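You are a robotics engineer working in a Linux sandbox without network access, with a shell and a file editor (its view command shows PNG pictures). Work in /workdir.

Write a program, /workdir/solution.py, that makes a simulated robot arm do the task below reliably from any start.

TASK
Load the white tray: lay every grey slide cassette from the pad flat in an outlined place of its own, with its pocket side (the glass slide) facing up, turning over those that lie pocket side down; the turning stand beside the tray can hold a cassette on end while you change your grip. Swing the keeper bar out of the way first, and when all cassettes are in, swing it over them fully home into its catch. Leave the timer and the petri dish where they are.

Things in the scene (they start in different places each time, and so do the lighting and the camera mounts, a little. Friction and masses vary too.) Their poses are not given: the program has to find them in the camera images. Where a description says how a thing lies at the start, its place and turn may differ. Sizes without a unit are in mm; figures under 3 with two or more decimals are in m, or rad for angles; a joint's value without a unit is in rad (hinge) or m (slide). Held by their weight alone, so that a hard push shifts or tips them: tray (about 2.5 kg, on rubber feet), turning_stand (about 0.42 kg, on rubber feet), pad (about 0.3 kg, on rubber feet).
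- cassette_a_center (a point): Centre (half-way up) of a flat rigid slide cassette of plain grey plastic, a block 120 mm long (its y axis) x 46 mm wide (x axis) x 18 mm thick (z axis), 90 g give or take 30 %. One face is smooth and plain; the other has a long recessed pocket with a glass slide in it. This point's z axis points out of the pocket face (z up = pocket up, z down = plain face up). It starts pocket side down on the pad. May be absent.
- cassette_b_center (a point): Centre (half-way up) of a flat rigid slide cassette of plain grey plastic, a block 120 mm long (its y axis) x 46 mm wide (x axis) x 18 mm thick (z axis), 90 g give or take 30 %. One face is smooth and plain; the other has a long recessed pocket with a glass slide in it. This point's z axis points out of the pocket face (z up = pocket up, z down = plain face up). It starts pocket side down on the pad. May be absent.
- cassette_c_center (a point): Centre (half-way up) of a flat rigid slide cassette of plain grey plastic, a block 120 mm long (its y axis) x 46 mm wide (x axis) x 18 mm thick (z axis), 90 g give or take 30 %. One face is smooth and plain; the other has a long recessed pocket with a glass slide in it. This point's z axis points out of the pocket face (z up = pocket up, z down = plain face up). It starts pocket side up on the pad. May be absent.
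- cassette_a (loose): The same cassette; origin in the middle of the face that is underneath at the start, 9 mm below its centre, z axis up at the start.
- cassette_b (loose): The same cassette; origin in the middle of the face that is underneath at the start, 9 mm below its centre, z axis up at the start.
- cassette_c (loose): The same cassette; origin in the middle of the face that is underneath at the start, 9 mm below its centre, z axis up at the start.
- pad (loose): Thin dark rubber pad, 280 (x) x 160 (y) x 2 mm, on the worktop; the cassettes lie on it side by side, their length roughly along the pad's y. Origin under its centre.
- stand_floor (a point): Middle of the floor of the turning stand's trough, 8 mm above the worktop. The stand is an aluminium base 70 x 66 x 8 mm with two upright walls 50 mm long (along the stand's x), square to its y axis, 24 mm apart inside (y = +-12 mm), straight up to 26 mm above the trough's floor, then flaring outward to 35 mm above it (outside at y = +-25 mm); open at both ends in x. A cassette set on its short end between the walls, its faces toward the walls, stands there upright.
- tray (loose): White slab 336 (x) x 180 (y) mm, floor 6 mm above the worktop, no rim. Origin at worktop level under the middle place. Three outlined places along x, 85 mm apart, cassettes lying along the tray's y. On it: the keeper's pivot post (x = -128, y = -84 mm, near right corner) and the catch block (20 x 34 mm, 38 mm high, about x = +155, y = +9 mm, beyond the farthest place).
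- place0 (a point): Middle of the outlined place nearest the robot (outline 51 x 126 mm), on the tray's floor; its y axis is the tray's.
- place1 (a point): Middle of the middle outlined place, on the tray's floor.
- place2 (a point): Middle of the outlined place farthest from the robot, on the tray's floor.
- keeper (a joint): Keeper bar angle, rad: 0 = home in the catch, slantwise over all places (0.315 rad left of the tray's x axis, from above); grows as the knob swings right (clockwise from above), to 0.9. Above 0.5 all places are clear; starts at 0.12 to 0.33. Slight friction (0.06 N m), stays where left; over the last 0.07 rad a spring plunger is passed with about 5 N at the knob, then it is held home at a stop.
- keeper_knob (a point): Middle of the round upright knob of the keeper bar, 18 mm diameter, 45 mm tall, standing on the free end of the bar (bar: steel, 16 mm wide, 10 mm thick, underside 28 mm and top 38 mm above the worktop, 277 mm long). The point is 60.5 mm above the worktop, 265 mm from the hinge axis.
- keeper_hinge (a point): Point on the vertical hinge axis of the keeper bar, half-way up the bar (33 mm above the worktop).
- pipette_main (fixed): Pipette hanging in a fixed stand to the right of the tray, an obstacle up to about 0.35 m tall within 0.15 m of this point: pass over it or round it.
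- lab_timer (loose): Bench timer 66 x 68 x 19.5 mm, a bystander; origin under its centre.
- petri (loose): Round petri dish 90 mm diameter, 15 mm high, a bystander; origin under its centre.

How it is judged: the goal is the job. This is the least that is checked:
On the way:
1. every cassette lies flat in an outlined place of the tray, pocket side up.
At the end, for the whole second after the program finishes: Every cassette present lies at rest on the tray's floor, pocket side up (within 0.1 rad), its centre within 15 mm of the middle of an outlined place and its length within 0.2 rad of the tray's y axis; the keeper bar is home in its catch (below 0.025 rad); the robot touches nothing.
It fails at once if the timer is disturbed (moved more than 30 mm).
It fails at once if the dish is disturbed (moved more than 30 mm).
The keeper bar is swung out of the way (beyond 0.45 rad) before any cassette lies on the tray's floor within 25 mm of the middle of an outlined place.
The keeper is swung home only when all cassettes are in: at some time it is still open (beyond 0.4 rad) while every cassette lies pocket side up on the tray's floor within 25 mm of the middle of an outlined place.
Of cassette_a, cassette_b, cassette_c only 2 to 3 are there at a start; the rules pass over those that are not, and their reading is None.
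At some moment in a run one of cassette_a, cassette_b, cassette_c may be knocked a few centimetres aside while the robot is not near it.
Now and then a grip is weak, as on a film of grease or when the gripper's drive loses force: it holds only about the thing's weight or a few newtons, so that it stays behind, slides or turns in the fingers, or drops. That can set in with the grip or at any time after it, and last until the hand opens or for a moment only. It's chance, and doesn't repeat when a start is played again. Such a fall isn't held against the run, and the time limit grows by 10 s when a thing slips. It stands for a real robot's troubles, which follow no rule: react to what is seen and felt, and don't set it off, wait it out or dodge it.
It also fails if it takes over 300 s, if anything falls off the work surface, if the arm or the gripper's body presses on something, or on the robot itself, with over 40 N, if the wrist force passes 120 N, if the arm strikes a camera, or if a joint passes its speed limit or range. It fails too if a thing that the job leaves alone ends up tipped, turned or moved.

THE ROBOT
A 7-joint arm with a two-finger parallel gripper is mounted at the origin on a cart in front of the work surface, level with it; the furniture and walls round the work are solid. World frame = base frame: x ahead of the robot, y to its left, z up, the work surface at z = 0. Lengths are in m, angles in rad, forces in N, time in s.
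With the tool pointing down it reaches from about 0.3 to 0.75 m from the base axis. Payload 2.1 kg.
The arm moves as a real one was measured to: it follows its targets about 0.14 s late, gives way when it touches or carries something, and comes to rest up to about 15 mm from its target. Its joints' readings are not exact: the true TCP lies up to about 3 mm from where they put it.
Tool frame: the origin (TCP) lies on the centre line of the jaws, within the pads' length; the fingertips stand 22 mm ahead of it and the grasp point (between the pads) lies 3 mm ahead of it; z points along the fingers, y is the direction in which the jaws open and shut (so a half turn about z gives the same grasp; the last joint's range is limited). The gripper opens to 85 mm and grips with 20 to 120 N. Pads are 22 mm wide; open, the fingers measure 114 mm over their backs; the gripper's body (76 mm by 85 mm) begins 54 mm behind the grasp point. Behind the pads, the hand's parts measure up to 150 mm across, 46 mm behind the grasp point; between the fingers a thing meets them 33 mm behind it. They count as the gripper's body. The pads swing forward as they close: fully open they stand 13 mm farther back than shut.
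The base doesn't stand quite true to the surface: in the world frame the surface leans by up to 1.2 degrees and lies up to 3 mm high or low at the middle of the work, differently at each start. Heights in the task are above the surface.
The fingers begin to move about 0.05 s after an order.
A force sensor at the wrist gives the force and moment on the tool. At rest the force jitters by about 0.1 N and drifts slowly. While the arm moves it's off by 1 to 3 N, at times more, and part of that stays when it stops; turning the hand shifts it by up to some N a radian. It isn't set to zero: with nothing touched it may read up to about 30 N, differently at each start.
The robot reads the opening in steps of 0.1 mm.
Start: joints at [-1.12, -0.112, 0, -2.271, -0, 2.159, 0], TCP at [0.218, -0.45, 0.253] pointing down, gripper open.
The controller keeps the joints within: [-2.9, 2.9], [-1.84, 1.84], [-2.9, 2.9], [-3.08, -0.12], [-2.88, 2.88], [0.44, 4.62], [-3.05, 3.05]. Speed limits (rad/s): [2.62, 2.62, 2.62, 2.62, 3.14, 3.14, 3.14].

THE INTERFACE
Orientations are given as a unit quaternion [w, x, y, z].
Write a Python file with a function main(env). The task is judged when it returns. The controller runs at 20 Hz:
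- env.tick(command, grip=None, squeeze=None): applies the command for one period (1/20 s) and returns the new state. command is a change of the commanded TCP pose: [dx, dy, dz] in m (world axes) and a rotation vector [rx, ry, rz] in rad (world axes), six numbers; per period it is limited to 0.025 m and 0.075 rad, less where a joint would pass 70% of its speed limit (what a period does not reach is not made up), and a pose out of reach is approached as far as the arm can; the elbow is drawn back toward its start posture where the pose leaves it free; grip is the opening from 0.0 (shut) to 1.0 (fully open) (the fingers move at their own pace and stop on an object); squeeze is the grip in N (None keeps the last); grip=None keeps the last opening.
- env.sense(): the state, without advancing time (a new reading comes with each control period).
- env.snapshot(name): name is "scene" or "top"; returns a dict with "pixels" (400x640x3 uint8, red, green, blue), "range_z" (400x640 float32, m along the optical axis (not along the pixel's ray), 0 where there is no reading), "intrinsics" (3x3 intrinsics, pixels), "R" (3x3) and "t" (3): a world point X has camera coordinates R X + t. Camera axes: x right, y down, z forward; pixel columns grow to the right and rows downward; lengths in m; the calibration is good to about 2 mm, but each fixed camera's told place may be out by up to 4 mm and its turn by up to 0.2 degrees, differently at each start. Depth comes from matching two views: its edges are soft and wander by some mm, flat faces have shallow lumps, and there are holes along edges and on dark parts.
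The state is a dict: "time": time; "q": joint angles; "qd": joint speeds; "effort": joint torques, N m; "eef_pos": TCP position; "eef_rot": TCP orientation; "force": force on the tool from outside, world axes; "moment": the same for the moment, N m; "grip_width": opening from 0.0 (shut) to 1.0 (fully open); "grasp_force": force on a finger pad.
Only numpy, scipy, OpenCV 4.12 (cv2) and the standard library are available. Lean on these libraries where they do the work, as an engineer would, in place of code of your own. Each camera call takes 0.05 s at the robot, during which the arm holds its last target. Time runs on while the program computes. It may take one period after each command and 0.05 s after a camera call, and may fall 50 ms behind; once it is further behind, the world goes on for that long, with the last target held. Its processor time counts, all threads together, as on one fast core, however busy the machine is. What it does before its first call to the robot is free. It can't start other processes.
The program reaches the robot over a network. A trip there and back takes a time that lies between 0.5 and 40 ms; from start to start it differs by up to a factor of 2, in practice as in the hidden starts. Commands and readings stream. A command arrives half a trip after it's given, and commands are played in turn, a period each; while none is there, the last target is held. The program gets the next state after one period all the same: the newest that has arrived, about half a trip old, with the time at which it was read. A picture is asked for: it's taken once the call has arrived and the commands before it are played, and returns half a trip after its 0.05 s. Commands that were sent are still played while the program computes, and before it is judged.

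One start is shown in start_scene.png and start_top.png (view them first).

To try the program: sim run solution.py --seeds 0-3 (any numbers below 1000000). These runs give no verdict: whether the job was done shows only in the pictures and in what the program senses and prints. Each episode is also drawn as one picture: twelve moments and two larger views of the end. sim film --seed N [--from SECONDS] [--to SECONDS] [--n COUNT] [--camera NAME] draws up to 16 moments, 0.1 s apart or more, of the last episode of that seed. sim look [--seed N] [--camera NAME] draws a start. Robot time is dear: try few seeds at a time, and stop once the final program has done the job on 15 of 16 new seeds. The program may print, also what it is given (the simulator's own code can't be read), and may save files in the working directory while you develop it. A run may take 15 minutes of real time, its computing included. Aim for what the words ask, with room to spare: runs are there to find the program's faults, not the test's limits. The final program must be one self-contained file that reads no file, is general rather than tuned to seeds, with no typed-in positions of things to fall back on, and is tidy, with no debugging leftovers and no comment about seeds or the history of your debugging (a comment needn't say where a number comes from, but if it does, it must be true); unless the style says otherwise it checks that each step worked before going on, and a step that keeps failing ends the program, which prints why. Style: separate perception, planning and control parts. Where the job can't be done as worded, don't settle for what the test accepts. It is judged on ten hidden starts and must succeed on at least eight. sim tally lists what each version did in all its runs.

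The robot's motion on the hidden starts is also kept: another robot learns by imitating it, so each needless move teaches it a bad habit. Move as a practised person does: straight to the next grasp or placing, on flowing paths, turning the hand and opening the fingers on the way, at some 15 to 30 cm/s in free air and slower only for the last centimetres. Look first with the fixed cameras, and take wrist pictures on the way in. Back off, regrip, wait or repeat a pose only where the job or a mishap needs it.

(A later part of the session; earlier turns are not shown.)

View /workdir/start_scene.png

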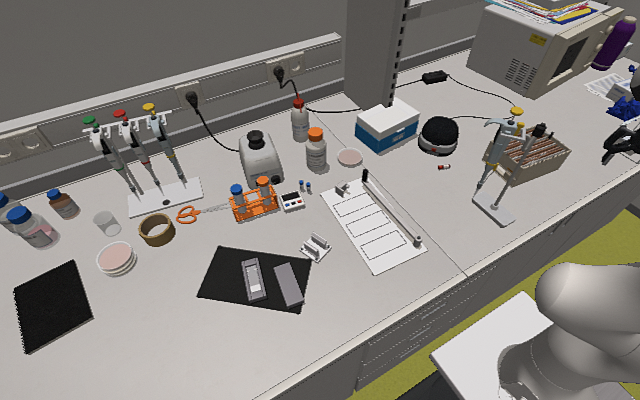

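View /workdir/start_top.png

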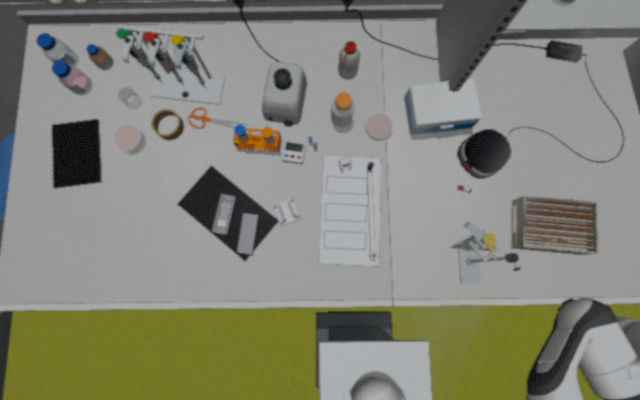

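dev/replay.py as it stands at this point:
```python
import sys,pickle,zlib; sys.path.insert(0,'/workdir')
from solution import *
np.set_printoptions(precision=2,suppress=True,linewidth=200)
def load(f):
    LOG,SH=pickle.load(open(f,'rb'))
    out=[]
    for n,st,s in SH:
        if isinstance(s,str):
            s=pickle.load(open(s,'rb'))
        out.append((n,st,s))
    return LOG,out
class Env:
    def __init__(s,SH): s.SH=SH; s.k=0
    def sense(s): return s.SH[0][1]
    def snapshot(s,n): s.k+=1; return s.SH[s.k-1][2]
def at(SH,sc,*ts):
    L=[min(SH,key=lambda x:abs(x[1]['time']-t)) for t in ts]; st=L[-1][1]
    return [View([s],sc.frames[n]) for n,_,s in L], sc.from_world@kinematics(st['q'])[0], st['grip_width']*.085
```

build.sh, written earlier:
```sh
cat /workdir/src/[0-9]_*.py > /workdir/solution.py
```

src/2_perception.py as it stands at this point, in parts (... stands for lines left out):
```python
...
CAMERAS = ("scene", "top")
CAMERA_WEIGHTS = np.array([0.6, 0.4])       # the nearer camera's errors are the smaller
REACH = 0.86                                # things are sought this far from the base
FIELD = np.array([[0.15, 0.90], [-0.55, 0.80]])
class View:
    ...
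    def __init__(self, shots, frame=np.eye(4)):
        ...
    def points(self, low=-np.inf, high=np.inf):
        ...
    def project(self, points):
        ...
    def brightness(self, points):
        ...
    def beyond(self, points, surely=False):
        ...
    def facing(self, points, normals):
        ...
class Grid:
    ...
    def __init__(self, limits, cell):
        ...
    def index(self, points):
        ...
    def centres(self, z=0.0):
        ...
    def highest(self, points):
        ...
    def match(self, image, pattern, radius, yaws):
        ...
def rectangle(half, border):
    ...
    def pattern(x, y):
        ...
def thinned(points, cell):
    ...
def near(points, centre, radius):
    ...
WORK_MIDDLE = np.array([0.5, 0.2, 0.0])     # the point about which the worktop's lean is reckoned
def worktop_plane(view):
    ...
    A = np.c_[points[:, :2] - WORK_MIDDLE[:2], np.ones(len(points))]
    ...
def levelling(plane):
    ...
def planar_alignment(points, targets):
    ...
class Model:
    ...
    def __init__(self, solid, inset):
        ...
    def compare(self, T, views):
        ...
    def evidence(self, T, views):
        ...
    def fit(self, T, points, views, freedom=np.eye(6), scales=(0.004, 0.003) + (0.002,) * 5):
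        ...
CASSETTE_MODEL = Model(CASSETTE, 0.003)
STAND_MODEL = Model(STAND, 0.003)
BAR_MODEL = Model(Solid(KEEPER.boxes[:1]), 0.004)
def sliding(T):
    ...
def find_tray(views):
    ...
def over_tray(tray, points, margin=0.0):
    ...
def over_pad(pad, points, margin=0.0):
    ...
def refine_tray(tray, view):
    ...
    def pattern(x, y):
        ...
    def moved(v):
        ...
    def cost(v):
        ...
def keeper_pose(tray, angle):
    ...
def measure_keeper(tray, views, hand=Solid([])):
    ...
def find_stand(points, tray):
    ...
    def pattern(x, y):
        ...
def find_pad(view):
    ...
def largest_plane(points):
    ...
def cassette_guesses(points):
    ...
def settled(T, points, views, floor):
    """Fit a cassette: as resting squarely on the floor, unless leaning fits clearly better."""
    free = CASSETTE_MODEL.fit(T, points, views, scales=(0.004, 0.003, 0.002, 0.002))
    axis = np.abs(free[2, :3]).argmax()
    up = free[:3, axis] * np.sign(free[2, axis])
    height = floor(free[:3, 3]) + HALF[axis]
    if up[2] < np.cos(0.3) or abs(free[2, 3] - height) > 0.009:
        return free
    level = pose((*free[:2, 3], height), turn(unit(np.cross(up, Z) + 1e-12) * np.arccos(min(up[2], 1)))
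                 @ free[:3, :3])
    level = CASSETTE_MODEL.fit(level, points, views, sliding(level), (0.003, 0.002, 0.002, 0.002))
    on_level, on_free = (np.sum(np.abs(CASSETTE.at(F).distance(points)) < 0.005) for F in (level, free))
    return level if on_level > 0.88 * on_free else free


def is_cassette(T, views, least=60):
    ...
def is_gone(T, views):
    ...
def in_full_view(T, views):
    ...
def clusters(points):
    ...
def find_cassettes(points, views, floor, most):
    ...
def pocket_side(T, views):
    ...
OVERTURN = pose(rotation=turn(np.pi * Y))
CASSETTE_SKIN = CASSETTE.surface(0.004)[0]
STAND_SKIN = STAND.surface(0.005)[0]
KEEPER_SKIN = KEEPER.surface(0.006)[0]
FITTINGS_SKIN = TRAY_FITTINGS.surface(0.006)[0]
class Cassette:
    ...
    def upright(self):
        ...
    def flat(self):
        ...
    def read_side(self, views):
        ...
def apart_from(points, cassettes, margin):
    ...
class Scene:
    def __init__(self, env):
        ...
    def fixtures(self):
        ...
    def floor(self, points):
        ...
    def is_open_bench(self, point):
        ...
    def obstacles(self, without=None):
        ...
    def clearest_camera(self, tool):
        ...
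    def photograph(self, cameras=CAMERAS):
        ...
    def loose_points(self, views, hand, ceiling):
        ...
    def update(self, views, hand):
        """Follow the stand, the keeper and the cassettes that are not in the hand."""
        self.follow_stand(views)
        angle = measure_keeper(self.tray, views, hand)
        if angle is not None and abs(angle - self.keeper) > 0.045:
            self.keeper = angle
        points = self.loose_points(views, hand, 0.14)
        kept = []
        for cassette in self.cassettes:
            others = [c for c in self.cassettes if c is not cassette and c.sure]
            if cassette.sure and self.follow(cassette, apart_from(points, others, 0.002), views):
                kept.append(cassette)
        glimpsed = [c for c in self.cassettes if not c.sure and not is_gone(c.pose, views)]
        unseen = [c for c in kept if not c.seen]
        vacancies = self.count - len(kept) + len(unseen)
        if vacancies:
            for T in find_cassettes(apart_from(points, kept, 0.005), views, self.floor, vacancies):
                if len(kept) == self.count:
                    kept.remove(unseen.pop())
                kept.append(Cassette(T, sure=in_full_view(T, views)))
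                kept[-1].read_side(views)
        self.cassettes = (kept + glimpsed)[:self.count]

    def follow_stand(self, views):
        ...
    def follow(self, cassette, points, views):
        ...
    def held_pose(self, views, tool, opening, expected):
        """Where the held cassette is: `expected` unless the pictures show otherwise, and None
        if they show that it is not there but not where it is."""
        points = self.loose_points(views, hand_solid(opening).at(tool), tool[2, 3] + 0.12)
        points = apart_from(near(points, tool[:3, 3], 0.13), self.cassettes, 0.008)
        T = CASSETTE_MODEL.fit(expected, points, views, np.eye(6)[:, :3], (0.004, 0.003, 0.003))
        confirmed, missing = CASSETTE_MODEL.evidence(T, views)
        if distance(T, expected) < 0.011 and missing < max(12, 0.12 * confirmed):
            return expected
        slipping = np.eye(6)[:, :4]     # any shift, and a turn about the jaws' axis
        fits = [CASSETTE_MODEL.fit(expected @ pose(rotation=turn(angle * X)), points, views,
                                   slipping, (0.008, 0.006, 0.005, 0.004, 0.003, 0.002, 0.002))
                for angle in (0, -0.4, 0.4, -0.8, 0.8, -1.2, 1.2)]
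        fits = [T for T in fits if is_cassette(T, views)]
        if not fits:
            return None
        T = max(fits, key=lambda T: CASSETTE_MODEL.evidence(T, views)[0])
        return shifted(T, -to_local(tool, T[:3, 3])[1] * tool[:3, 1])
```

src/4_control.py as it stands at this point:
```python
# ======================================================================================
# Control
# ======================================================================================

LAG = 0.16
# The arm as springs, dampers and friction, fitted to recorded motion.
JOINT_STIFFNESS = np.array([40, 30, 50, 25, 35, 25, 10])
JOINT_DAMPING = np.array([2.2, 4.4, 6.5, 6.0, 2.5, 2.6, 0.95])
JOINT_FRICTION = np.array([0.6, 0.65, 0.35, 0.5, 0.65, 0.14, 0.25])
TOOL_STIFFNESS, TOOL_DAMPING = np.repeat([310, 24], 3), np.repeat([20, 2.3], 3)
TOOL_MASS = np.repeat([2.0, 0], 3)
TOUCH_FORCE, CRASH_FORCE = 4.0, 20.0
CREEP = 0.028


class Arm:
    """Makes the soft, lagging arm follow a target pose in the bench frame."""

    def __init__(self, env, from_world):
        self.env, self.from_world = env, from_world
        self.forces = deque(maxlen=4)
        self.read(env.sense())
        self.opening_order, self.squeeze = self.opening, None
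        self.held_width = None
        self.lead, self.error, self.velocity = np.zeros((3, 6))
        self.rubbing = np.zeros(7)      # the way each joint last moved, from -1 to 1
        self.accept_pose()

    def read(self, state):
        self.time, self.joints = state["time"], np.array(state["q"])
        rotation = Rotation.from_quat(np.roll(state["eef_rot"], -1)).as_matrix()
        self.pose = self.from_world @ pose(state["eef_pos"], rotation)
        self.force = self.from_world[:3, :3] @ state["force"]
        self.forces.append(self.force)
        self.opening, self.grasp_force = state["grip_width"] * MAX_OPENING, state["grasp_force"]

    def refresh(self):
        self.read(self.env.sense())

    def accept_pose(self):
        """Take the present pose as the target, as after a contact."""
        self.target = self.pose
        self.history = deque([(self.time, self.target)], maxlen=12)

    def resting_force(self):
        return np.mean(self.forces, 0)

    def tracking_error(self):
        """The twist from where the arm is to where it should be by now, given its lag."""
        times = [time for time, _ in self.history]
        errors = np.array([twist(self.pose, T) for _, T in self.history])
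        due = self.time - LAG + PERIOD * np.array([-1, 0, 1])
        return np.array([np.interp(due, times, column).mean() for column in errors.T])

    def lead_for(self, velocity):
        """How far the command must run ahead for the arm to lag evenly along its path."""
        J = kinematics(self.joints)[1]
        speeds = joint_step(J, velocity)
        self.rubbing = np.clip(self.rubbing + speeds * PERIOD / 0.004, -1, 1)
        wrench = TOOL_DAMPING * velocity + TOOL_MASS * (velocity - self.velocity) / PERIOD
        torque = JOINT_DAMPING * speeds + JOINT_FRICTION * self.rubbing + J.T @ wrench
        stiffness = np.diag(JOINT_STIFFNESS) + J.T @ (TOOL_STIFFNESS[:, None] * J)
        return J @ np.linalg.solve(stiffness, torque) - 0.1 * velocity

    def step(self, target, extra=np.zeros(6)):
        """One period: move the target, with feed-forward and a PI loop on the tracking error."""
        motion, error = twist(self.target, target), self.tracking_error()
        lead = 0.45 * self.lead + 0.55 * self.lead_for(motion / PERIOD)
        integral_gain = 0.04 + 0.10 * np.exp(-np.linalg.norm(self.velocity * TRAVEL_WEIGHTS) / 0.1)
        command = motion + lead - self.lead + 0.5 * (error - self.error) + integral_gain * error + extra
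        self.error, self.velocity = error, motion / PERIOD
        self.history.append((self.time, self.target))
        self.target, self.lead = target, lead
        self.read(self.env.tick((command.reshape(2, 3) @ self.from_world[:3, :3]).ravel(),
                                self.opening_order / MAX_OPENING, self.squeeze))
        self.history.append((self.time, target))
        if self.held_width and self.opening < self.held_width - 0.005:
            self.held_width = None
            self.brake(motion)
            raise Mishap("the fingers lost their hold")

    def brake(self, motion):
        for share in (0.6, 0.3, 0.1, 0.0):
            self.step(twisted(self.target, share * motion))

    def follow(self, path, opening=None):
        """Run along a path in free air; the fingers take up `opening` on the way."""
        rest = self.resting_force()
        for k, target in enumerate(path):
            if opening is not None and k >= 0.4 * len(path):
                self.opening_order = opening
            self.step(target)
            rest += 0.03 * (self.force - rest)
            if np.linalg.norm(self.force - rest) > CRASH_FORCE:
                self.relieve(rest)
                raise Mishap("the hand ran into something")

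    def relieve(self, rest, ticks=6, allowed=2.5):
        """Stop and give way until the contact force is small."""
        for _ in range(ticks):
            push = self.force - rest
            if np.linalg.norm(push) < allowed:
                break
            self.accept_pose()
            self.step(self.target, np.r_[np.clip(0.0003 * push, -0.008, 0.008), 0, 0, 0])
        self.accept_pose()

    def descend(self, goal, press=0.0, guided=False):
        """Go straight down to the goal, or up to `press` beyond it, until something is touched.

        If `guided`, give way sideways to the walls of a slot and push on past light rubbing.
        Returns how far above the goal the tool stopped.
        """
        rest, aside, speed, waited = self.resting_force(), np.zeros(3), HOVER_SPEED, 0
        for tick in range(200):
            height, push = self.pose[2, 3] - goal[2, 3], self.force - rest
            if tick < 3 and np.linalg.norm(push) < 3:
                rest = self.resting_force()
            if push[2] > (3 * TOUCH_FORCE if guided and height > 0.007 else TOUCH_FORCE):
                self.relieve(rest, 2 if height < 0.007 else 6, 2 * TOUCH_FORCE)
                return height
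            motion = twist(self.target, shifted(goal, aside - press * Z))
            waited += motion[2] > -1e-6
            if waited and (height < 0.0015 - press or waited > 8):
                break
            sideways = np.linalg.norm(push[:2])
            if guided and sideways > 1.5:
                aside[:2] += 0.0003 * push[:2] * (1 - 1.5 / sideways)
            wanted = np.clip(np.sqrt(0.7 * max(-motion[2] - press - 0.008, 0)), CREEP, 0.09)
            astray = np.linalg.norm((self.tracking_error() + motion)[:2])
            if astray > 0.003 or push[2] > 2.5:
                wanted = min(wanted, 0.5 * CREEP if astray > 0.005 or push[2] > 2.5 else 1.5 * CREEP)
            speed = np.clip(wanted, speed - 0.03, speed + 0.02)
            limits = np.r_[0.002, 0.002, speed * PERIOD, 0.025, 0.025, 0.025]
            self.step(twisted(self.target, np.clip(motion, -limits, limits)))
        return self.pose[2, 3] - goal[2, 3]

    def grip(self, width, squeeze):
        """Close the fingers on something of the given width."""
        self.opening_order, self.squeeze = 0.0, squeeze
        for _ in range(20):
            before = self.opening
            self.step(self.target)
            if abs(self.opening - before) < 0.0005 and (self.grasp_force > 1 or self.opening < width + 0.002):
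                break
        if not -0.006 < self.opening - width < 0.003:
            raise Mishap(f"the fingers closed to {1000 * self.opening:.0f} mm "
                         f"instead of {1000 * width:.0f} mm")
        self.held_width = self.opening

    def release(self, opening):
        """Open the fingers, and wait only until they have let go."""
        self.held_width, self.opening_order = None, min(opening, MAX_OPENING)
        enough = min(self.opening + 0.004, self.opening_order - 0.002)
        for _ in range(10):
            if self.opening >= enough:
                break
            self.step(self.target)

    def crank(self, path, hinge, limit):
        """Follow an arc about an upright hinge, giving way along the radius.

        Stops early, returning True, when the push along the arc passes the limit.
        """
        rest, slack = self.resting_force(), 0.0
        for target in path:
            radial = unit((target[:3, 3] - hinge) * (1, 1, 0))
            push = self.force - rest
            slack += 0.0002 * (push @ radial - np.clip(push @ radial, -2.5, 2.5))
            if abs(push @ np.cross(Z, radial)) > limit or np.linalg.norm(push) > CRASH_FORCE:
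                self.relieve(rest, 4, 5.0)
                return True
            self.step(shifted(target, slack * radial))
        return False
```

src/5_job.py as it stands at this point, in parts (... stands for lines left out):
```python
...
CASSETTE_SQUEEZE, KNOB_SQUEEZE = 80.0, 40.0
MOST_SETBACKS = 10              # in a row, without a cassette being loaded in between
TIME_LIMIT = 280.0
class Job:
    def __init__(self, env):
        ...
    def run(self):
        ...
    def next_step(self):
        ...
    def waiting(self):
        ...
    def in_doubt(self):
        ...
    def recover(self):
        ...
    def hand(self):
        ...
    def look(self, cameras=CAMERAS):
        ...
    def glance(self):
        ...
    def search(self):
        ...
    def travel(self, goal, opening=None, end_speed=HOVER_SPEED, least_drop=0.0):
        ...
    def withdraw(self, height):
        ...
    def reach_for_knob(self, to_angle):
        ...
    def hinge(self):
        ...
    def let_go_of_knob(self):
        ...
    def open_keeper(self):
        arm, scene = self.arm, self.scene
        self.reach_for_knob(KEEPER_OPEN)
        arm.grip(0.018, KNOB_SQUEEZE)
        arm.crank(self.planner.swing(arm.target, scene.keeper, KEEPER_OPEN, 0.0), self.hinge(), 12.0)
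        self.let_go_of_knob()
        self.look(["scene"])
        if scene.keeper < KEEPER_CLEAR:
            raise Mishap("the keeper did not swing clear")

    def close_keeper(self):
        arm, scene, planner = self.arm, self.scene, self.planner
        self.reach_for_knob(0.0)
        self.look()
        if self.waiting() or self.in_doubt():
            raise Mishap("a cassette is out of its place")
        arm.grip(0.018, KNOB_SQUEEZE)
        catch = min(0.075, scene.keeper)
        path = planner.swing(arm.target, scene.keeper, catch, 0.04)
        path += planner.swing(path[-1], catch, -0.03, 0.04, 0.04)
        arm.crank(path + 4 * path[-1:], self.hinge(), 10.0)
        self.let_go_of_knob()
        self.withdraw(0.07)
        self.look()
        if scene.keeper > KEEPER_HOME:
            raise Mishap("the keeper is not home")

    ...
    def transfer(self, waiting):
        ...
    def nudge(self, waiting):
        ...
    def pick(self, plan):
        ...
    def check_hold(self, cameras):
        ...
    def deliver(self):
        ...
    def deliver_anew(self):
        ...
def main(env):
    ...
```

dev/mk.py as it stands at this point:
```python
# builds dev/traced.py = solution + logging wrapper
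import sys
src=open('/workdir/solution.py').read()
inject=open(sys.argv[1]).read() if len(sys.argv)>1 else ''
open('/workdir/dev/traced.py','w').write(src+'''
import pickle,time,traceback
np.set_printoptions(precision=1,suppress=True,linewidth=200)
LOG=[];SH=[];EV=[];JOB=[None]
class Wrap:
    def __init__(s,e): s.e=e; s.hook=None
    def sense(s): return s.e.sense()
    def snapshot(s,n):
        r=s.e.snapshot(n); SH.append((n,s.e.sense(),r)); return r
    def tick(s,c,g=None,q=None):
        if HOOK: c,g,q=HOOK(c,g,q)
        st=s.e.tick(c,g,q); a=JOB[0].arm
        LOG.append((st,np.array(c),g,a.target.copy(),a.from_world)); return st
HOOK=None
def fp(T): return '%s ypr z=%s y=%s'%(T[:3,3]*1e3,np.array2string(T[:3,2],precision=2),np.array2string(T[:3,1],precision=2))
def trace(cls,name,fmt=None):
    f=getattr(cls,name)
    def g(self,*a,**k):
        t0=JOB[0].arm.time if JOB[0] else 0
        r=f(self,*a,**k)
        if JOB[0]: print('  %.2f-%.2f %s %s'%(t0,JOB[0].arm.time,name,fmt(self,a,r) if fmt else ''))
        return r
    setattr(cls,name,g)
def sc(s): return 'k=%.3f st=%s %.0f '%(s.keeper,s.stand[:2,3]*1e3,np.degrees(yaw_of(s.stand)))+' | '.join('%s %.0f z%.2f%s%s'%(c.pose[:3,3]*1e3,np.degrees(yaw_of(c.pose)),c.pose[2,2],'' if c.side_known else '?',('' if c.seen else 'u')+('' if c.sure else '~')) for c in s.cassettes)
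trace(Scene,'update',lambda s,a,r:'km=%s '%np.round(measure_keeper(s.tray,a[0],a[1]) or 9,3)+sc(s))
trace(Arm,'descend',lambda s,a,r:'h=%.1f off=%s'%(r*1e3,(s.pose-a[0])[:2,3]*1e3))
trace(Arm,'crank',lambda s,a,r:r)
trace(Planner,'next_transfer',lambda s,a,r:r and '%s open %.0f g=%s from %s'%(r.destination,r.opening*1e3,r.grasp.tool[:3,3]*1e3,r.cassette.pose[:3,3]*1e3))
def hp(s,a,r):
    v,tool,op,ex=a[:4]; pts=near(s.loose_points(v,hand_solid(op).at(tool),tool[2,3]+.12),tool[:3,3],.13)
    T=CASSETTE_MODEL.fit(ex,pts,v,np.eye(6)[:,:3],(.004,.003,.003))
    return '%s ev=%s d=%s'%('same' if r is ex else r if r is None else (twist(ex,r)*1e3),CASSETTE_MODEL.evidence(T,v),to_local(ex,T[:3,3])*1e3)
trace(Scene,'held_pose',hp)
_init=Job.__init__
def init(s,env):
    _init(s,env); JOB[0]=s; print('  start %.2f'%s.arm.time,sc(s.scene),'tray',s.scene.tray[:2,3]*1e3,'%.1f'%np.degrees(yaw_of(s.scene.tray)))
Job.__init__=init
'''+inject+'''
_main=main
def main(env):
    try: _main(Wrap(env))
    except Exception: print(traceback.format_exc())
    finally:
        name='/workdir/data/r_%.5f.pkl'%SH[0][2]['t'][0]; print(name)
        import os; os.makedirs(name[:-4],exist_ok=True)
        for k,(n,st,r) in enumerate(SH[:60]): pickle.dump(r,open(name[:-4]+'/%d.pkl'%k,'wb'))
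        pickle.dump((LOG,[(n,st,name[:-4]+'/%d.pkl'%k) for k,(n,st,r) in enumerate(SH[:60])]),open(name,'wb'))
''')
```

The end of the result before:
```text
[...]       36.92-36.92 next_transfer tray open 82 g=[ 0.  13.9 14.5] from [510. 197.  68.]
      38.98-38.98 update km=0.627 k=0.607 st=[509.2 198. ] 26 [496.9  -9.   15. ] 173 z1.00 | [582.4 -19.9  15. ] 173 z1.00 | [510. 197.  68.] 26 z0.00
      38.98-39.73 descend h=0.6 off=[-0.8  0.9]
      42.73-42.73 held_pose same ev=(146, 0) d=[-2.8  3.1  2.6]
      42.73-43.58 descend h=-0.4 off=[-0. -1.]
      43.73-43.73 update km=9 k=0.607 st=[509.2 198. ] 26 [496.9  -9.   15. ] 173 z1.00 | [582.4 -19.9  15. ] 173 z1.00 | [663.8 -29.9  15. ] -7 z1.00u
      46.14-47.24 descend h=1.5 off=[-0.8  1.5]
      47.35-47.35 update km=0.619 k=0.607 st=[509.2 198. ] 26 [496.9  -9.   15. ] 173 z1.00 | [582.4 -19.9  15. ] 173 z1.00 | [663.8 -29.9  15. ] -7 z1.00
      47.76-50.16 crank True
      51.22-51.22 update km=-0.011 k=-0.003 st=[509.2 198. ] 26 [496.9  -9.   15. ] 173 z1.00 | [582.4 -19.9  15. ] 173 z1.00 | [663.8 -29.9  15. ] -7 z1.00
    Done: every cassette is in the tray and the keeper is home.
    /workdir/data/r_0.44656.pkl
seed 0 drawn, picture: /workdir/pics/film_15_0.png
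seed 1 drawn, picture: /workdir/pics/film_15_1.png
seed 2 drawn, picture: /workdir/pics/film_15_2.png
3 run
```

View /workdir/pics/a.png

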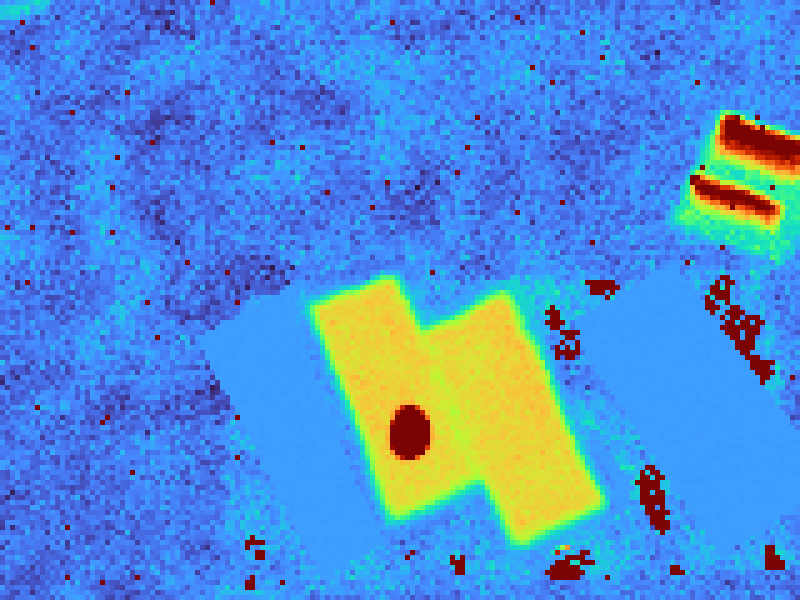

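```bash
cd /workdir; cat > dev/kp.py <<'E'
from replay import *
for f,a,b in [(sys.argv[i],float(sys.argv[i+1]),float(sys.argv[i+2])) for i in range(1,len(sys.argv),3)]:
    LOG,SH=load(f); sc=Scene(Env(SH)); L=[l for l in LOG if a<=l[0]['time']<=b]; F0=L[0][0]['force']; print(f)
    for l in L:
        s=l[0]; K=keeper_pose(sc.tray,0); p=to_local(K,to_bench(l[4],s['eef_pos'])); t=to_local(K,l[3][:3,3]); an=-np.arctan2(p[1],p[0])
        if an<.13: print('%.2f ang %.3f tgt %.3f r %.1f z %.1f'%(s['time'],an,-np.arctan2(t[1],t[0]),np.hypot(*p[:2])*1e3,p[2]*1e3),((s['force']-F0)@keeper_pose(sc.tray,an)[:3,:3]).round(1),round(s['grip_width']*85,1))
E
python3 dev/kp.py data/r_0.45633.pkl 32.45 35.1 data/r_0.45633.pkl 37.85 39.0 data/r_0.48056.pkl 62.7 65.3 data/r_0.44656.pkl 47.7 50.4
```

View /workdir/pics/film_15_2.png

```text
data/r_0.45633.pkl
33.83 ang 0.115 tgt 0.075 r 265.4 z 69.9 [-0.1 -3.7 -2. ] 16.9
33.88 ang 0.102 tgt 0.072 r 265.4 z 69.9 [-0.7 -4.4 -1.8] 16.9
33.93 ang 0.091 tgt 0.067 r 265.4 z 69.9 [-0.9 -4.2 -1.6] 16.9
33.98 ang 0.082 tgt 0.061 r 265.4 z 69.9 [-1.4 -3.9 -1.4] 16.9
34.03 ang 0.075 tgt 0.055 r 265.4 z 69.9 [-1.4 -4.1 -1.1] 16.9
34.08 ang 0.069 tgt 0.049 r 265.4 z 69.9 [-1.1 -3.9 -1.4] 16.9
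34.13 ang 0.064 tgt 0.043 r 265.4 z 69.9 [-1.2 -4.  -2.2] 16.9
34.18 ang 0.060 tgt 0.037 r 265.4 z 69.9 [-1.  -3.9 -2.7] 16.9
34.23 ang 0.056 tgt 0.031 r 265.4 z 69.9 [-0.7 -4.2 -2.5] 16.9
34.28 ang 0.051 tgt 0.025 r 265.5 z 69.8 [-0.7 -3.8 -2.3] 16.9
34.33 ang 0.047 tgt 0.019 r 265.5 z 69.9 [-0.2 -6.8 -3.5] 16.9
34.38 ang 0.046 tgt 0.013 r 265.4 z 69.8 [-0.2 -6.9 -2.5] 16.9
34.43 ang 0.046 tgt 0.007 r 265.4 z 69.8 [ 0.1 -7.3 -3.1] 16.9
34.48 ang 0.045 tgt 0.002 r 265.4 z 69.8 [ 0.6 -8.3 -3.1] 16.9
34.53 ang 0.044 tgt -0.004 r 265.4 z 69.9 [ 0.2 -8.6 -3.1] 16.9
34.58 ang 0.042 tgt -0.010 r 265.4 z 69.9 [  0.5 -10.8  -3.4] 16.9
34.63 ang 0.041 tgt -0.016 r 265.4 z 69.9 [  0.8 -11.5  -3.5] 16.9
34.68 ang 0.039 tgt 0.041 r 265.4 z 69.8 [ 0.6 -9.9 -2.7] 16.9
34.73 ang 0.037 tgt 0.039 r 265.4 z 69.8 [ 0.9 -7.8 -2.7] 16.9
34.78 ang 0.036 tgt 0.037 r 265.4 z 69.8 [ 0.3 -6.8 -2.2] 16.9
34.83 ang 0.036 tgt 0.036 r 265.4 z 69.8 [ 0.5 -5.9 -2.1] 16.9
34.88 ang 0.035 tgt 0.036 r 265.4 z 69.8 [ 0.3 -5.4 -2.1] 16.9
34.93 ang 0.034 tgt 0.036 r 265.4 z 69.6 [ 0.7 -3.8 -4.2] 22.8
34.98 ang 0.030 tgt 0.036 r 265.4 z 69.4 [ 0.3 -4.3 -4.6] 30.1
35.03 ang 0.026 tgt 0.036 r 265.6 z 69.2 [ 1.  -3.8 -4.6] 37.6
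35.08 ang 0.021 tgt 0.036 r 265.9 z 69.3 [ 1.1 -4.3 -4.3] 44.9
data/r_0.45633.pkl
37.85 ang 0.038 tgt 0.036 r 264.2 z 70.3 [0. 0. 0.] 16.9
37.90 ang 0.044 tgt 0.036 r 264.1 z 70.4 [ 0.8  1.1 -0.8] 16.9
37.95 ang 0.047 tgt 0.036 r 264.2 z 70.3 [ 2.   2.6 -0.9] 16.9
38.00 ang 0.047 tgt 0.034 r 264.2 z 70.3 [ 1.2  1.8 -1.2] 16.9
38.05 ang 0.046 tgt 0.031 r 264.2 z 70.3 [-0.1  1.6 -0.6] 16.9
38.10 ang 0.046 tgt 0.026 r 264.2 z 70.3 [-0.7  0.6  0.1] 16.9
38.15 ang 0.045 tgt 0.021 r 264.3 z 70.3 [-1.1  0.2 -0.1] 16.9
38.20 ang 0.045 tgt 0.015 r 264.3 z 70.3 [-1.4 -0.6  0.2] 16.9
38.25 ang 0.045 tgt 0.010 r 264.3 z 70.3 [-2.  -1.5  0.1] 16.9
38.30 ang 0.044 tgt 0.004 r 264.3 z 70.3 [-1.9 -2.   0.1] 16.9
38.35 ang 0.044 tgt -0.002 r 264.3 z 70.3 [-2.3 -3.   0.5] 16.9
38.40 ang 0.044 tgt -0.007 r 264.4 z 70.3 [-3.  -3.9  0.9] 16.9
38.45 ang 0.040 tgt -0.013 r 264.4 z 70.2 [-4.5 -1.   4.4] 16.9
38.50 ang 0.033 tgt -0.019 r 264.4 z 70.3 [-3.2 -1.1 -1.2] 16.9
38.55 ang 0.020 tgt -0.024 r 264.4 z 70.2 [-5.4  1.6  2.9] 16.9
38.60 ang 0.001 tgt -0.030 r 264.5 z 70.2 [-4.5  3.4 -0.2] 16.9
38.65 ang -0.015 tgt -0.030 r 264.7 z 70.3 [-0.4 -0.3 -3.2] 16.9
38.70 ang -0.020 tgt -0.030 r 265.0 z 70.1 [-1.8 -4.4  1.1] 16.9
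38.75 ang -0.019 tgt -0.030 r 265.0 z 70.2 [-0.5  0.3 -0.9] 16.9
38.80 ang -0.019 tgt -0.030 r 265.0 z 70.2 [-0.2 -0.6 -0. ] 16.9
38.85 ang -0.019 tgt -0.030 r 264.9 z 70.2 [-0.3 -0.8  0. ] 16.9
38.90 ang -0.022 tgt -0.030 r 264.9 z 69.9 [ 0.8  2.2 -1.3] 22.8
38.95 ang -0.030 tgt -0.030 r 265.3 z 69.4 [ 2.2  3.5 -1.8] 30.1
39.00 ang -0.040 tgt -0.030 r 265.7 z 69.0 [ 1.8  3.7 -1.7] 37.6
data/r_0.48056.pkl
64.01 ang 0.115 tgt 0.075 r 263.3 z 70.0 [-2.3  0.2  1.1] 16.9
64.06 ang 0.101 tgt 0.072 r 263.3 z 70.0 [-3.3  1.1  1.2] 16.9
64.11 ang 0.091 tgt 0.067 r 263.3 z 70.0 [-2.8  1.   1.5] 16.9
64.16 ang 0.082 tgt 0.061 r 263.3 z 70.0 [-3.8  0.6  0.8] 16.9
64.21 ang 0.075 tgt 0.055 r 263.2 z 70.0 [-3.  -0.2  1.1] 16.9
64.26 ang 0.069 tgt 0.049 r 263.2 z 70.0 [-2.  -1.   0.8] 16.9
64.31 ang 0.064 tgt 0.043 r 263.2 z 70.0 [-1.4 -0.5  0.5] 16.9
64.36 ang 0.060 tgt 0.037 r 263.2 z 70.0 [-1.7  0.7  0.7] 16.9
64.41 ang 0.057 tgt 0.031 r 263.2 z 70.0 [-1.1 -2.1  0.6] 16.9
64.46 ang 0.057 tgt 0.025 r 263.2 z 70.0 [-0.6 -2.5  0.5] 16.9
64.51 ang 0.057 tgt 0.019 r 263.2 z 70.0 [-0.3 -3.2  0.5] 16.9
64.56 ang 0.056 tgt 0.014 r 263.1 z 70.0 [-0.3 -4.   0.1] 16.9
64.61 ang 0.055 tgt 0.008 r 263.1 z 70.0 [ 0.1 -5.2  0.4] 16.9
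64.66 ang 0.054 tgt 0.002 r 263.1 z 70.0 [ 0.5 -6.4 -0. ] 16.9
64.71 ang 0.053 tgt -0.004 r 263.1 z 70.0 [ 0.7 -7.1 -0.1] 16.9
64.76 ang 0.053 tgt -0.010 r 263.1 z 70.0 [ 0.5 -5.4  0. ] 16.9
64.81 ang 0.046 tgt -0.016 r 263.1 z 70.0 [ 0.7 -6.7  1.4] 16.9
64.86 ang 0.034 tgt -0.022 r 263.1 z 69.9 [ 1.  -2.6  3.7] 16.9
64.91 ang 0.014 tgt -0.028 r 263.2 z 70.0 [-1.2 -0.1  2.3] 16.9
64.96 ang -0.006 tgt -0.028 r 263.2 z 70.1 [ 1.8 -5.  -3.2] 16.9
65.01 ang -0.012 tgt -0.028 r 263.4 z 69.9 [ 0.1 -9.   0.3] 16.9
65.06 ang -0.011 tgt -0.028 r 263.4 z 70.0 [ 1.4 -5.2 -1. ] 16.9
65.11 ang -0.011 tgt -0.028 r 263.4 z 70.0 [ 1.8 -5.3 -1. ] 16.9
65.16 ang -0.011 tgt -0.028 r 263.4 z 70.0 [ 1.8 -5.4 -1.1] 16.9
65.21 ang -0.012 tgt -0.028 r 263.2 z 69.7 [ 2.  -1.9 -1.8] 21.6
65.26 ang -0.022 tgt -0.028 r 263.1 z 69.1 [ 1.6 -0.5 -2. ] 28.9
data/r_0.44656.pkl
49.01 ang 0.117 tgt 0.075 r 263.7 z 70.1 [-2.2 -0.5  0.9] 16.9
49.06 ang 0.103 tgt 0.072 r 263.7 z 70.1 [-2.5 -0.9 -0.2] 16.9
49.11 ang 0.093 tgt 0.067 r 263.7 z 70.0 [-1.9 -0.6  0.3] 16.9
49.16 ang 0.084 tgt 0.061 r 263.6 z 70.0 [-1.8 -0.8  0.3] 16.9
49.21 ang 0.076 tgt 0.055 r 263.6 z 70.0 [-2.1 -1.1  0.5] 16.9
49.26 ang 0.070 tgt 0.049 r 263.6 z 70.0 [-1.8 -1.5  0.5] 16.9
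49.31 ang 0.065 tgt 0.043 r 263.6 z 70.0 [-0.6 -2.  -0.3] 16.9
49.36 ang 0.064 tgt 0.037 r 263.5 z 70.0 [-0.6 -3.3 -0.6] 16.9
49.41 ang 0.064 tgt 0.031 r 263.5 z 70.0 [-0.2 -3.7 -0.6] 16.9
49.46 ang 0.063 tgt 0.025 r 263.5 z 70.0 [ 0.1 -4.5 -1. ] 16.9
49.51 ang 0.062 tgt 0.019 r 263.5 z 70.0 [ 0.4 -5.5 -1. ] 16.9
49.56 ang 0.061 tgt 0.014 r 263.5 z 70.0 [ 0.9 -6.4 -0.4] 16.9
49.61 ang 0.061 tgt 0.008 r 263.5 z 70.0 [ 0.8 -7.4 -0.8] 16.9
49.66 ang 0.060 tgt 0.002 r 263.5 z 70.0 [ 0.6 -8.3 -1. ] 16.9
49.71 ang 0.059 tgt -0.004 r 263.5 z 70.0 [ 1.5 -6.3 -0.7] 16.9
49.76 ang 0.052 tgt -0.010 r 263.5 z 70.0 [ 0.9 -7.6 -0.2] 16.9
49.81 ang 0.040 tgt -0.016 r 263.4 z 70.0 [ 0.4 -5.8  0.3] 16.9
49.86 ang 0.021 tgt -0.022 r 263.5 z 69.9 [-2.3 -1.2  1.2] 16.9
49.91 ang 0.002 tgt -0.028 r 263.5 z 70.1 [ 1.8 -7.9 -4.1] 16.9
49.96 ang -0.004 tgt -0.028 r 263.8 z 69.9 [  0.3 -11.4   0.1] 16.9
50.01 ang -0.003 tgt -0.004 r 263.7 z 70.0 [ 1.7 -6.9 -2.2] 16.9
50.06 ang -0.003 tgt -0.003 r 263.7 z 70.0 [ 1.5 -6.5 -2.5] 16.9
50.11 ang -0.003 tgt -0.003 r 263.7 z 70.0 [ 1.7 -6.2 -2.3] 16.9
50.16 ang -0.003 tgt -0.003 r 263.7 z 70.0 [ 2.  -5.5 -2.3] 16.9
50.21 ang -0.002 tgt -0.003 r 263.7 z 70.0 [ 1.9 -5.1 -2.1] 16.9
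50.26 ang -0.003 tgt -0.003 r 263.7 z 69.9 [ 2.  -1.8 -2.1] 22.8
50.31 ang -0.007 tgt -0.003 r 264.1 z 69.9 [ 1.9 -1.2 -1.8] 30.1
50.36 ang -0.012 tgt -0.003 r 264.5 z 69.9 [ 2.2 -1.1 -2. ] 37.6
```

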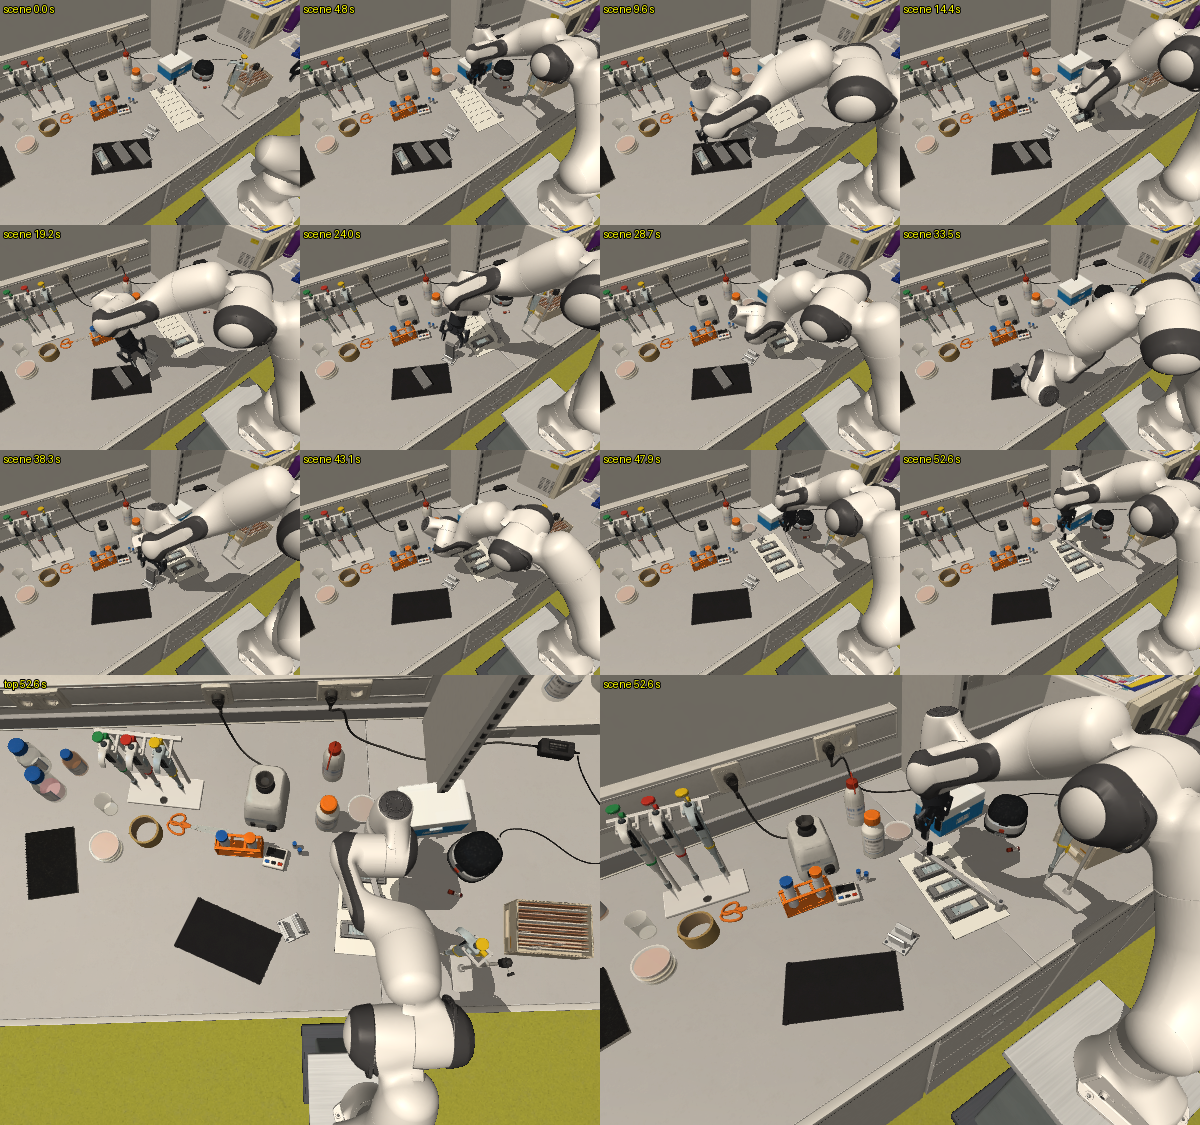

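```bash
cd /workdir; python3 - <<'E'
def rep(a,b):
    global s
    assert a in s,a
    s=s.replace(a,b)
p='src/2_perception.py'; s=open(p).read()
rep("""    on_level, on_free = (np.sum(np.abs(CASSETTE.at(F).distance(points)) < 0.005) for F in (level, free))
""","""    # Points may lie as far inside the block as its pocket is deep.
    on_level, on_free = (np.sum(np.abs(CASSETTE.at(F).distance(points) + 0.002) < 0.006)
                         for F in (level, free))
""")
rep("if angle is not None and abs(angle - self.keeper) > 0.045:","if angle is not None and (angle < 0.1 or abs(angle - self.keeper) > 0.06):")
rep("if distance(T, expected) < 0.011 and missing","shift = np.abs(to_local(expected, T[:3, 3]))\n        if shift[1] < 0.013 and shift[2] < 0.009 and missing")
open(p,'w').write(s)
p='src/4_control.py'; s=open(p).read()
rep("""        for _ in range(20):
            before = self.opening
            self.step(self.target)
            if abs(self.opening - before) < 0.0005 and (self.grasp_force > 1 or self.opening < width + 0.002):
                break
""","""        rest = self.resting_force()
        for _ in range(16):
            before = self.opening
            pressed = self.force[2] - rest[2] > TOUCH_FORCE     # the pads swing down as they close
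            self.step(shifted(self.target, 0.001 * pressed * Z))
            if abs(self.opening - before) < 0.0005 and self.opening < width + 0.003:
                break
""")
open(p,'w').write(s)
p='src/5_job.py'; s=open(p).read()
rep("""        catch = min(0.075, scene.keeper)
        path = planner.swing(arm.target, scene.keeper, catch, 0.04)
        path += planner.swing(path[-1], catch, -0.03, 0.04, 0.04)
        arm.crank(path + 4 * path[-1:], self.hinge(), 10.0)
""","""        catch = min(0.075, scene.keeper)
        if not arm.crank(planner.swing(arm.target, scene.keeper, catch, 0.04), self.hinge()):
            path = planner.swing(arm.target, catch, -0.035, 0.045, 0.045)
            arm.crank(path + 5 * path[-1:], self.hinge())
""")
rep("self.hinge(), 12.0)","self.hinge())")
open(p,'w').write(s)
p='src/4_control.py'; s=open(p).read()
rep("def crank(self, path, hinge, limit):","def crank(self, path, hinge):")
rep("Stops early, returning True, when the push along the arc passes the limit.","Stops early, returning True, at a firm stop.")
rep("radial)) > limit","radial)) > STOP_FORCE")
rep("TOUCH_FORCE, CRASH_FORCE = 4.0, 20.0","TOUCH_FORCE, STOP_FORCE, CRASH_FORCE = 4.0, 13.0, 20.0")
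open(p,'w').write(s)
p='dev/mk.py'; s=open(p).read()
rep("if JOB[0]: print('  %.2f-%.2f %s %s'%(t0,JOB[0].arm.time,name,fmt(self,a,r) if fmt else ''))","if JOB[0]: EV.append('  %.2f-%.2f %s %s'%(t0,JOB[0].arm.time,name,fmt(self,a,r) if fmt else ''))")
rep("HOOK=None\n","HOOK=None\n_print=print\ndef print(*a): _print(*a); EV.append(' '.join(map(str,a)))\n")
rep("        import os;","        open(name[:-4]+'.txt','w').write(chr(10).join(EV)+chr(10)); _print([e for e in EV if 'update' in e][-1]); _print('held',' '.join(e[e.index('ev='):] for e in EV if 'held_pose' in e)); _print('h',' '.join(e.split('h=')[1].split()[0] for e in EV if ' descend' in e))\n        import os;")
open(p,'w').write(s)
E
sh dev/build.sh; python3 dev/mk.py; sim run dev/traced.py --seeds 3-7
```

```text
seed 3: ran (26.07 s, 0.89 s of it while the program computed)
  peaks (forces smoothed over 0.04 s; joint_speed as a share of its limit): {'wrist_N': 14.78, 'joint_speed': 0.49}
  printed:
      start 0.53 k=0.256 st=[464.7 197.3] 21 [428.6 375.3  11. ] 86 z1.00 | [371.3 305.1  11. ] -90 z-1.00 tray [532.5  53. ] 2.9
    13.8 s: the cassette met something above the stand
    15.4 s: the cassette met something above the stand
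    16.5 s: the cassette met something above the stand
    17.6 s: the cassette met something above the stand
    18.8 s: the cassette met something above the stand
    20.0 s: the cassette met something above the stand
    21.2 s: the cassette met something above the stand
    22.4 s: the cassette met something above the stand
    23.6 s: the cassette met something above the stand
    24.8 s: the cassette met something above the stand
    Stopped: too many setbacks in a row, the last: the cassette met something above the stand
    /workdir/data/r_0.45526.pkl
      9.59-9.59 update km=0.635 k=0.605 st=[464.7 197.3] 21 [428.6 375.3  11. ] 86 z1.00 | [371.3 305.1  11. ] -90 z-1.00
    held ev=(15, 1) d=[ 2.1 -2.6  0.3] ev=(15, 1) d=[-0.4  1.5  5.6] ev=(11, 1) d=[3.  3.  4.4] ev=(12, 1) d=[0.7 0.3 3.6] ev=(11, 0) d=[1.1 2.9 3.1] ev=(12, 5) d=[1.5 1.3 4.1] ev=(16, 5) d=[0.1 4.  4.8] ev=(13, 3) d=[1.4 1.  3.3] ev=(14, 5) d=[1.9 1.9 4.9] ev=(11, 5) d=[4.5 1.1 2.4] ev=(11, 2) d=[0.3 2.3 4.2] ev=(14, 1) d=[0.6 0.2 3.2] ev=(11, 3) d=[-1.7  3.2  2.1] ev=(9, 3) d=[ 0.8 -0.5  2. ] ev=(10, 1) d=[2.6 3.5 3.2] ev=(11, 0) d=[1.8 1.  3.1] ev=(14, 4) d=[0.5 3.6 5.3] ev=(13, 3) d=[3.6 1.3 1.3] ev=(11, 0) d=[0.6 5.9 3.6]
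    h 1.5 0.4 23.6 23.7 23.8 23.8 23.7 23.7 23.4 23.5 23.1 23.2
seed 4: ran (37.76 s, 0.72 s of it while the program computed)
  peaks (forces smoothed over 0.04 s; joint_speed as a share of its limit): {'wrist_N': 12.52, 'joint_speed': 0.54}
  printed:
      start 0.53 k=0.153 st=[547.3 228.4] 41 [383.1 319.9  11. ] 86 z1.00 | [477.2 469.9  11. ] -96 z-1.00 tray [541.3  45.3] 2.3
    Done: every cassette is in the tray and the keeper is home.
    /workdir/data/r_0.46827.pkl
      36.38-36.38 update km=-0.006 k=-0.006 st=[547.3 228.4] 41 [455.8  41.5  15. ] 2 z1.00 | [542.3  43.8  15. ] 2 z1.00
    held ev=(161, 1) d=[-2.1  1.8  2.9] ev=(12, 1) d=[-4.1 -2.5 -6.8] ev=(123, 1) d=[-3.9  8.5 -3. ]
    h 0.9 0.2 -0.5 0.6 3.6 0.9 6.5 0.8
seed 5: ran (36.17 s, 0.65 s of it while the program computed)
  peaks (forces smoothed over 0.04 s; joint_speed as a share of its limit): {'wrist_N': 10.62, 'joint_speed': 0.55}
  printed:
      start 0.53 k=0.163 st=[448.4 129.5] 20 [413.3 251.4  11. ] -113 z-1.00 | [488.6 303.2  11. ] 65 z1.00 tray [564.8 -31.3] -2.0
    Done: every cassette is in the tray and the keeper is home.
    /workdir/data/r_0.48400.pkl
      34.78-34.78 update km=-0.016 k=-0.016 st=[448.4 129.5] 20 [480.3 -28.5  15. ] -2 z1.00 | [565.4 -32.1  15. ] 178 z1.00
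    held ev=(169, 0) d=[0.  6.1 2.7] ev=(15, 2) d=[-2.2 -2.5 -1.1] ev=(143, 0) d=[2.6 0.2 3.9]
    h 1.3 1.5 -1.5 0.9 1.1 0.7 0.0 1.1
seed 6: ran (38.58 s, 0.61 s of it while the program computed)
  peaks (forces smoothed over 0.04 s; joint_speed as a share of its limit): {'wrist_N': 13.68, 'joint_speed': 0.55}
  printed:
      start 0.48 k=0.141 st=[562.7 238.3] 42 [461.6 390.   11. ] -93 z-1.00 | [523.9 460.4  11. ] 80 z1.00 tray [525.9  54.1] 1.2
    21.8 s: the cassette met something above the stand
    Done: every cassette is in the tray and the keeper is home.
    /workdir/data/r_0.48763.pkl
      37.18-37.18 update km=-0.008 k=-0.008 st=[562.7 238.3] 42 [524.8  54.2  15. ] 1 z1.00 | [609.6  53.6  15. ] 1 z1.00
    held ev=(158, 3) d=[0.9 5.6 1.4] ev=(16, 1) d=[-2.9  2.1  1.4] ev=(18, 0) d=[ 0.7 -0.5 -0.2] ev=(16, 1) d=[ 0.7 -3.3 -1. ] ev=(142, 0) d=[-1.2  3.2  0.2]
    h 1.1 0.6 -1.2 1.1 25.0 -0.2 1.4 3.7 1.3
seed 7: ran (48.63 s, 0.73 s of it while the program computed)
  peaks (forces smoothed over 0.04 s; joint_speed as a share of its limit): {'wrist_N': 10.31, 'joint_speed': 0.57}
  printed:
      start 0.51 k=0.211 st=[422.1 211.2] 40 [386.  403.8  11. ] -89 z-1.00 | [355.7 315.9  11. ] -87 z-1.00 tray [555.3 -66.6] -3.8
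    Done: every cassette is in the tray and the keeper is home.
    /workdir/data/r_0.45533.pkl
      47.24-47.24 update km=-0.01 k=-0.010 st=[422.1 211.2] 40 [554.6 -66.8  15. ] 176 z1.00 | [469.2 -59.9  15. ] 176 z1.00
    held ev=(21, 0) d=[ 2.3 -3.1 -1.6] ev=(134, 0) d=[ 5.2 -1.1  3.9] ev=(18, 2) d=[ 1.  -2.2 -1.1] ev=(126, 3) d=[ 6.8 -2.6  5. ] ev=(79, 1) d=[3.3 0.8 2.8]
    h 0.4 0.6 -0.2 0.7 -2.1 0.3 -1.2 0.8 -2.0 1.4 -0.4 0.7
seed 3 drawn, picture: /workdir/pics/film_20_3.png
seed 4 drawn, picture: /workdir/pics/film_20_4.png
seed 5 drawn, picture: /workdir/pics/film_20_5.png
seed 6 drawn, picture: /workdir/pics/film_20_6.png
seed 7 drawn, picture: /workdir/pics/film_20_7.png
5 run
```

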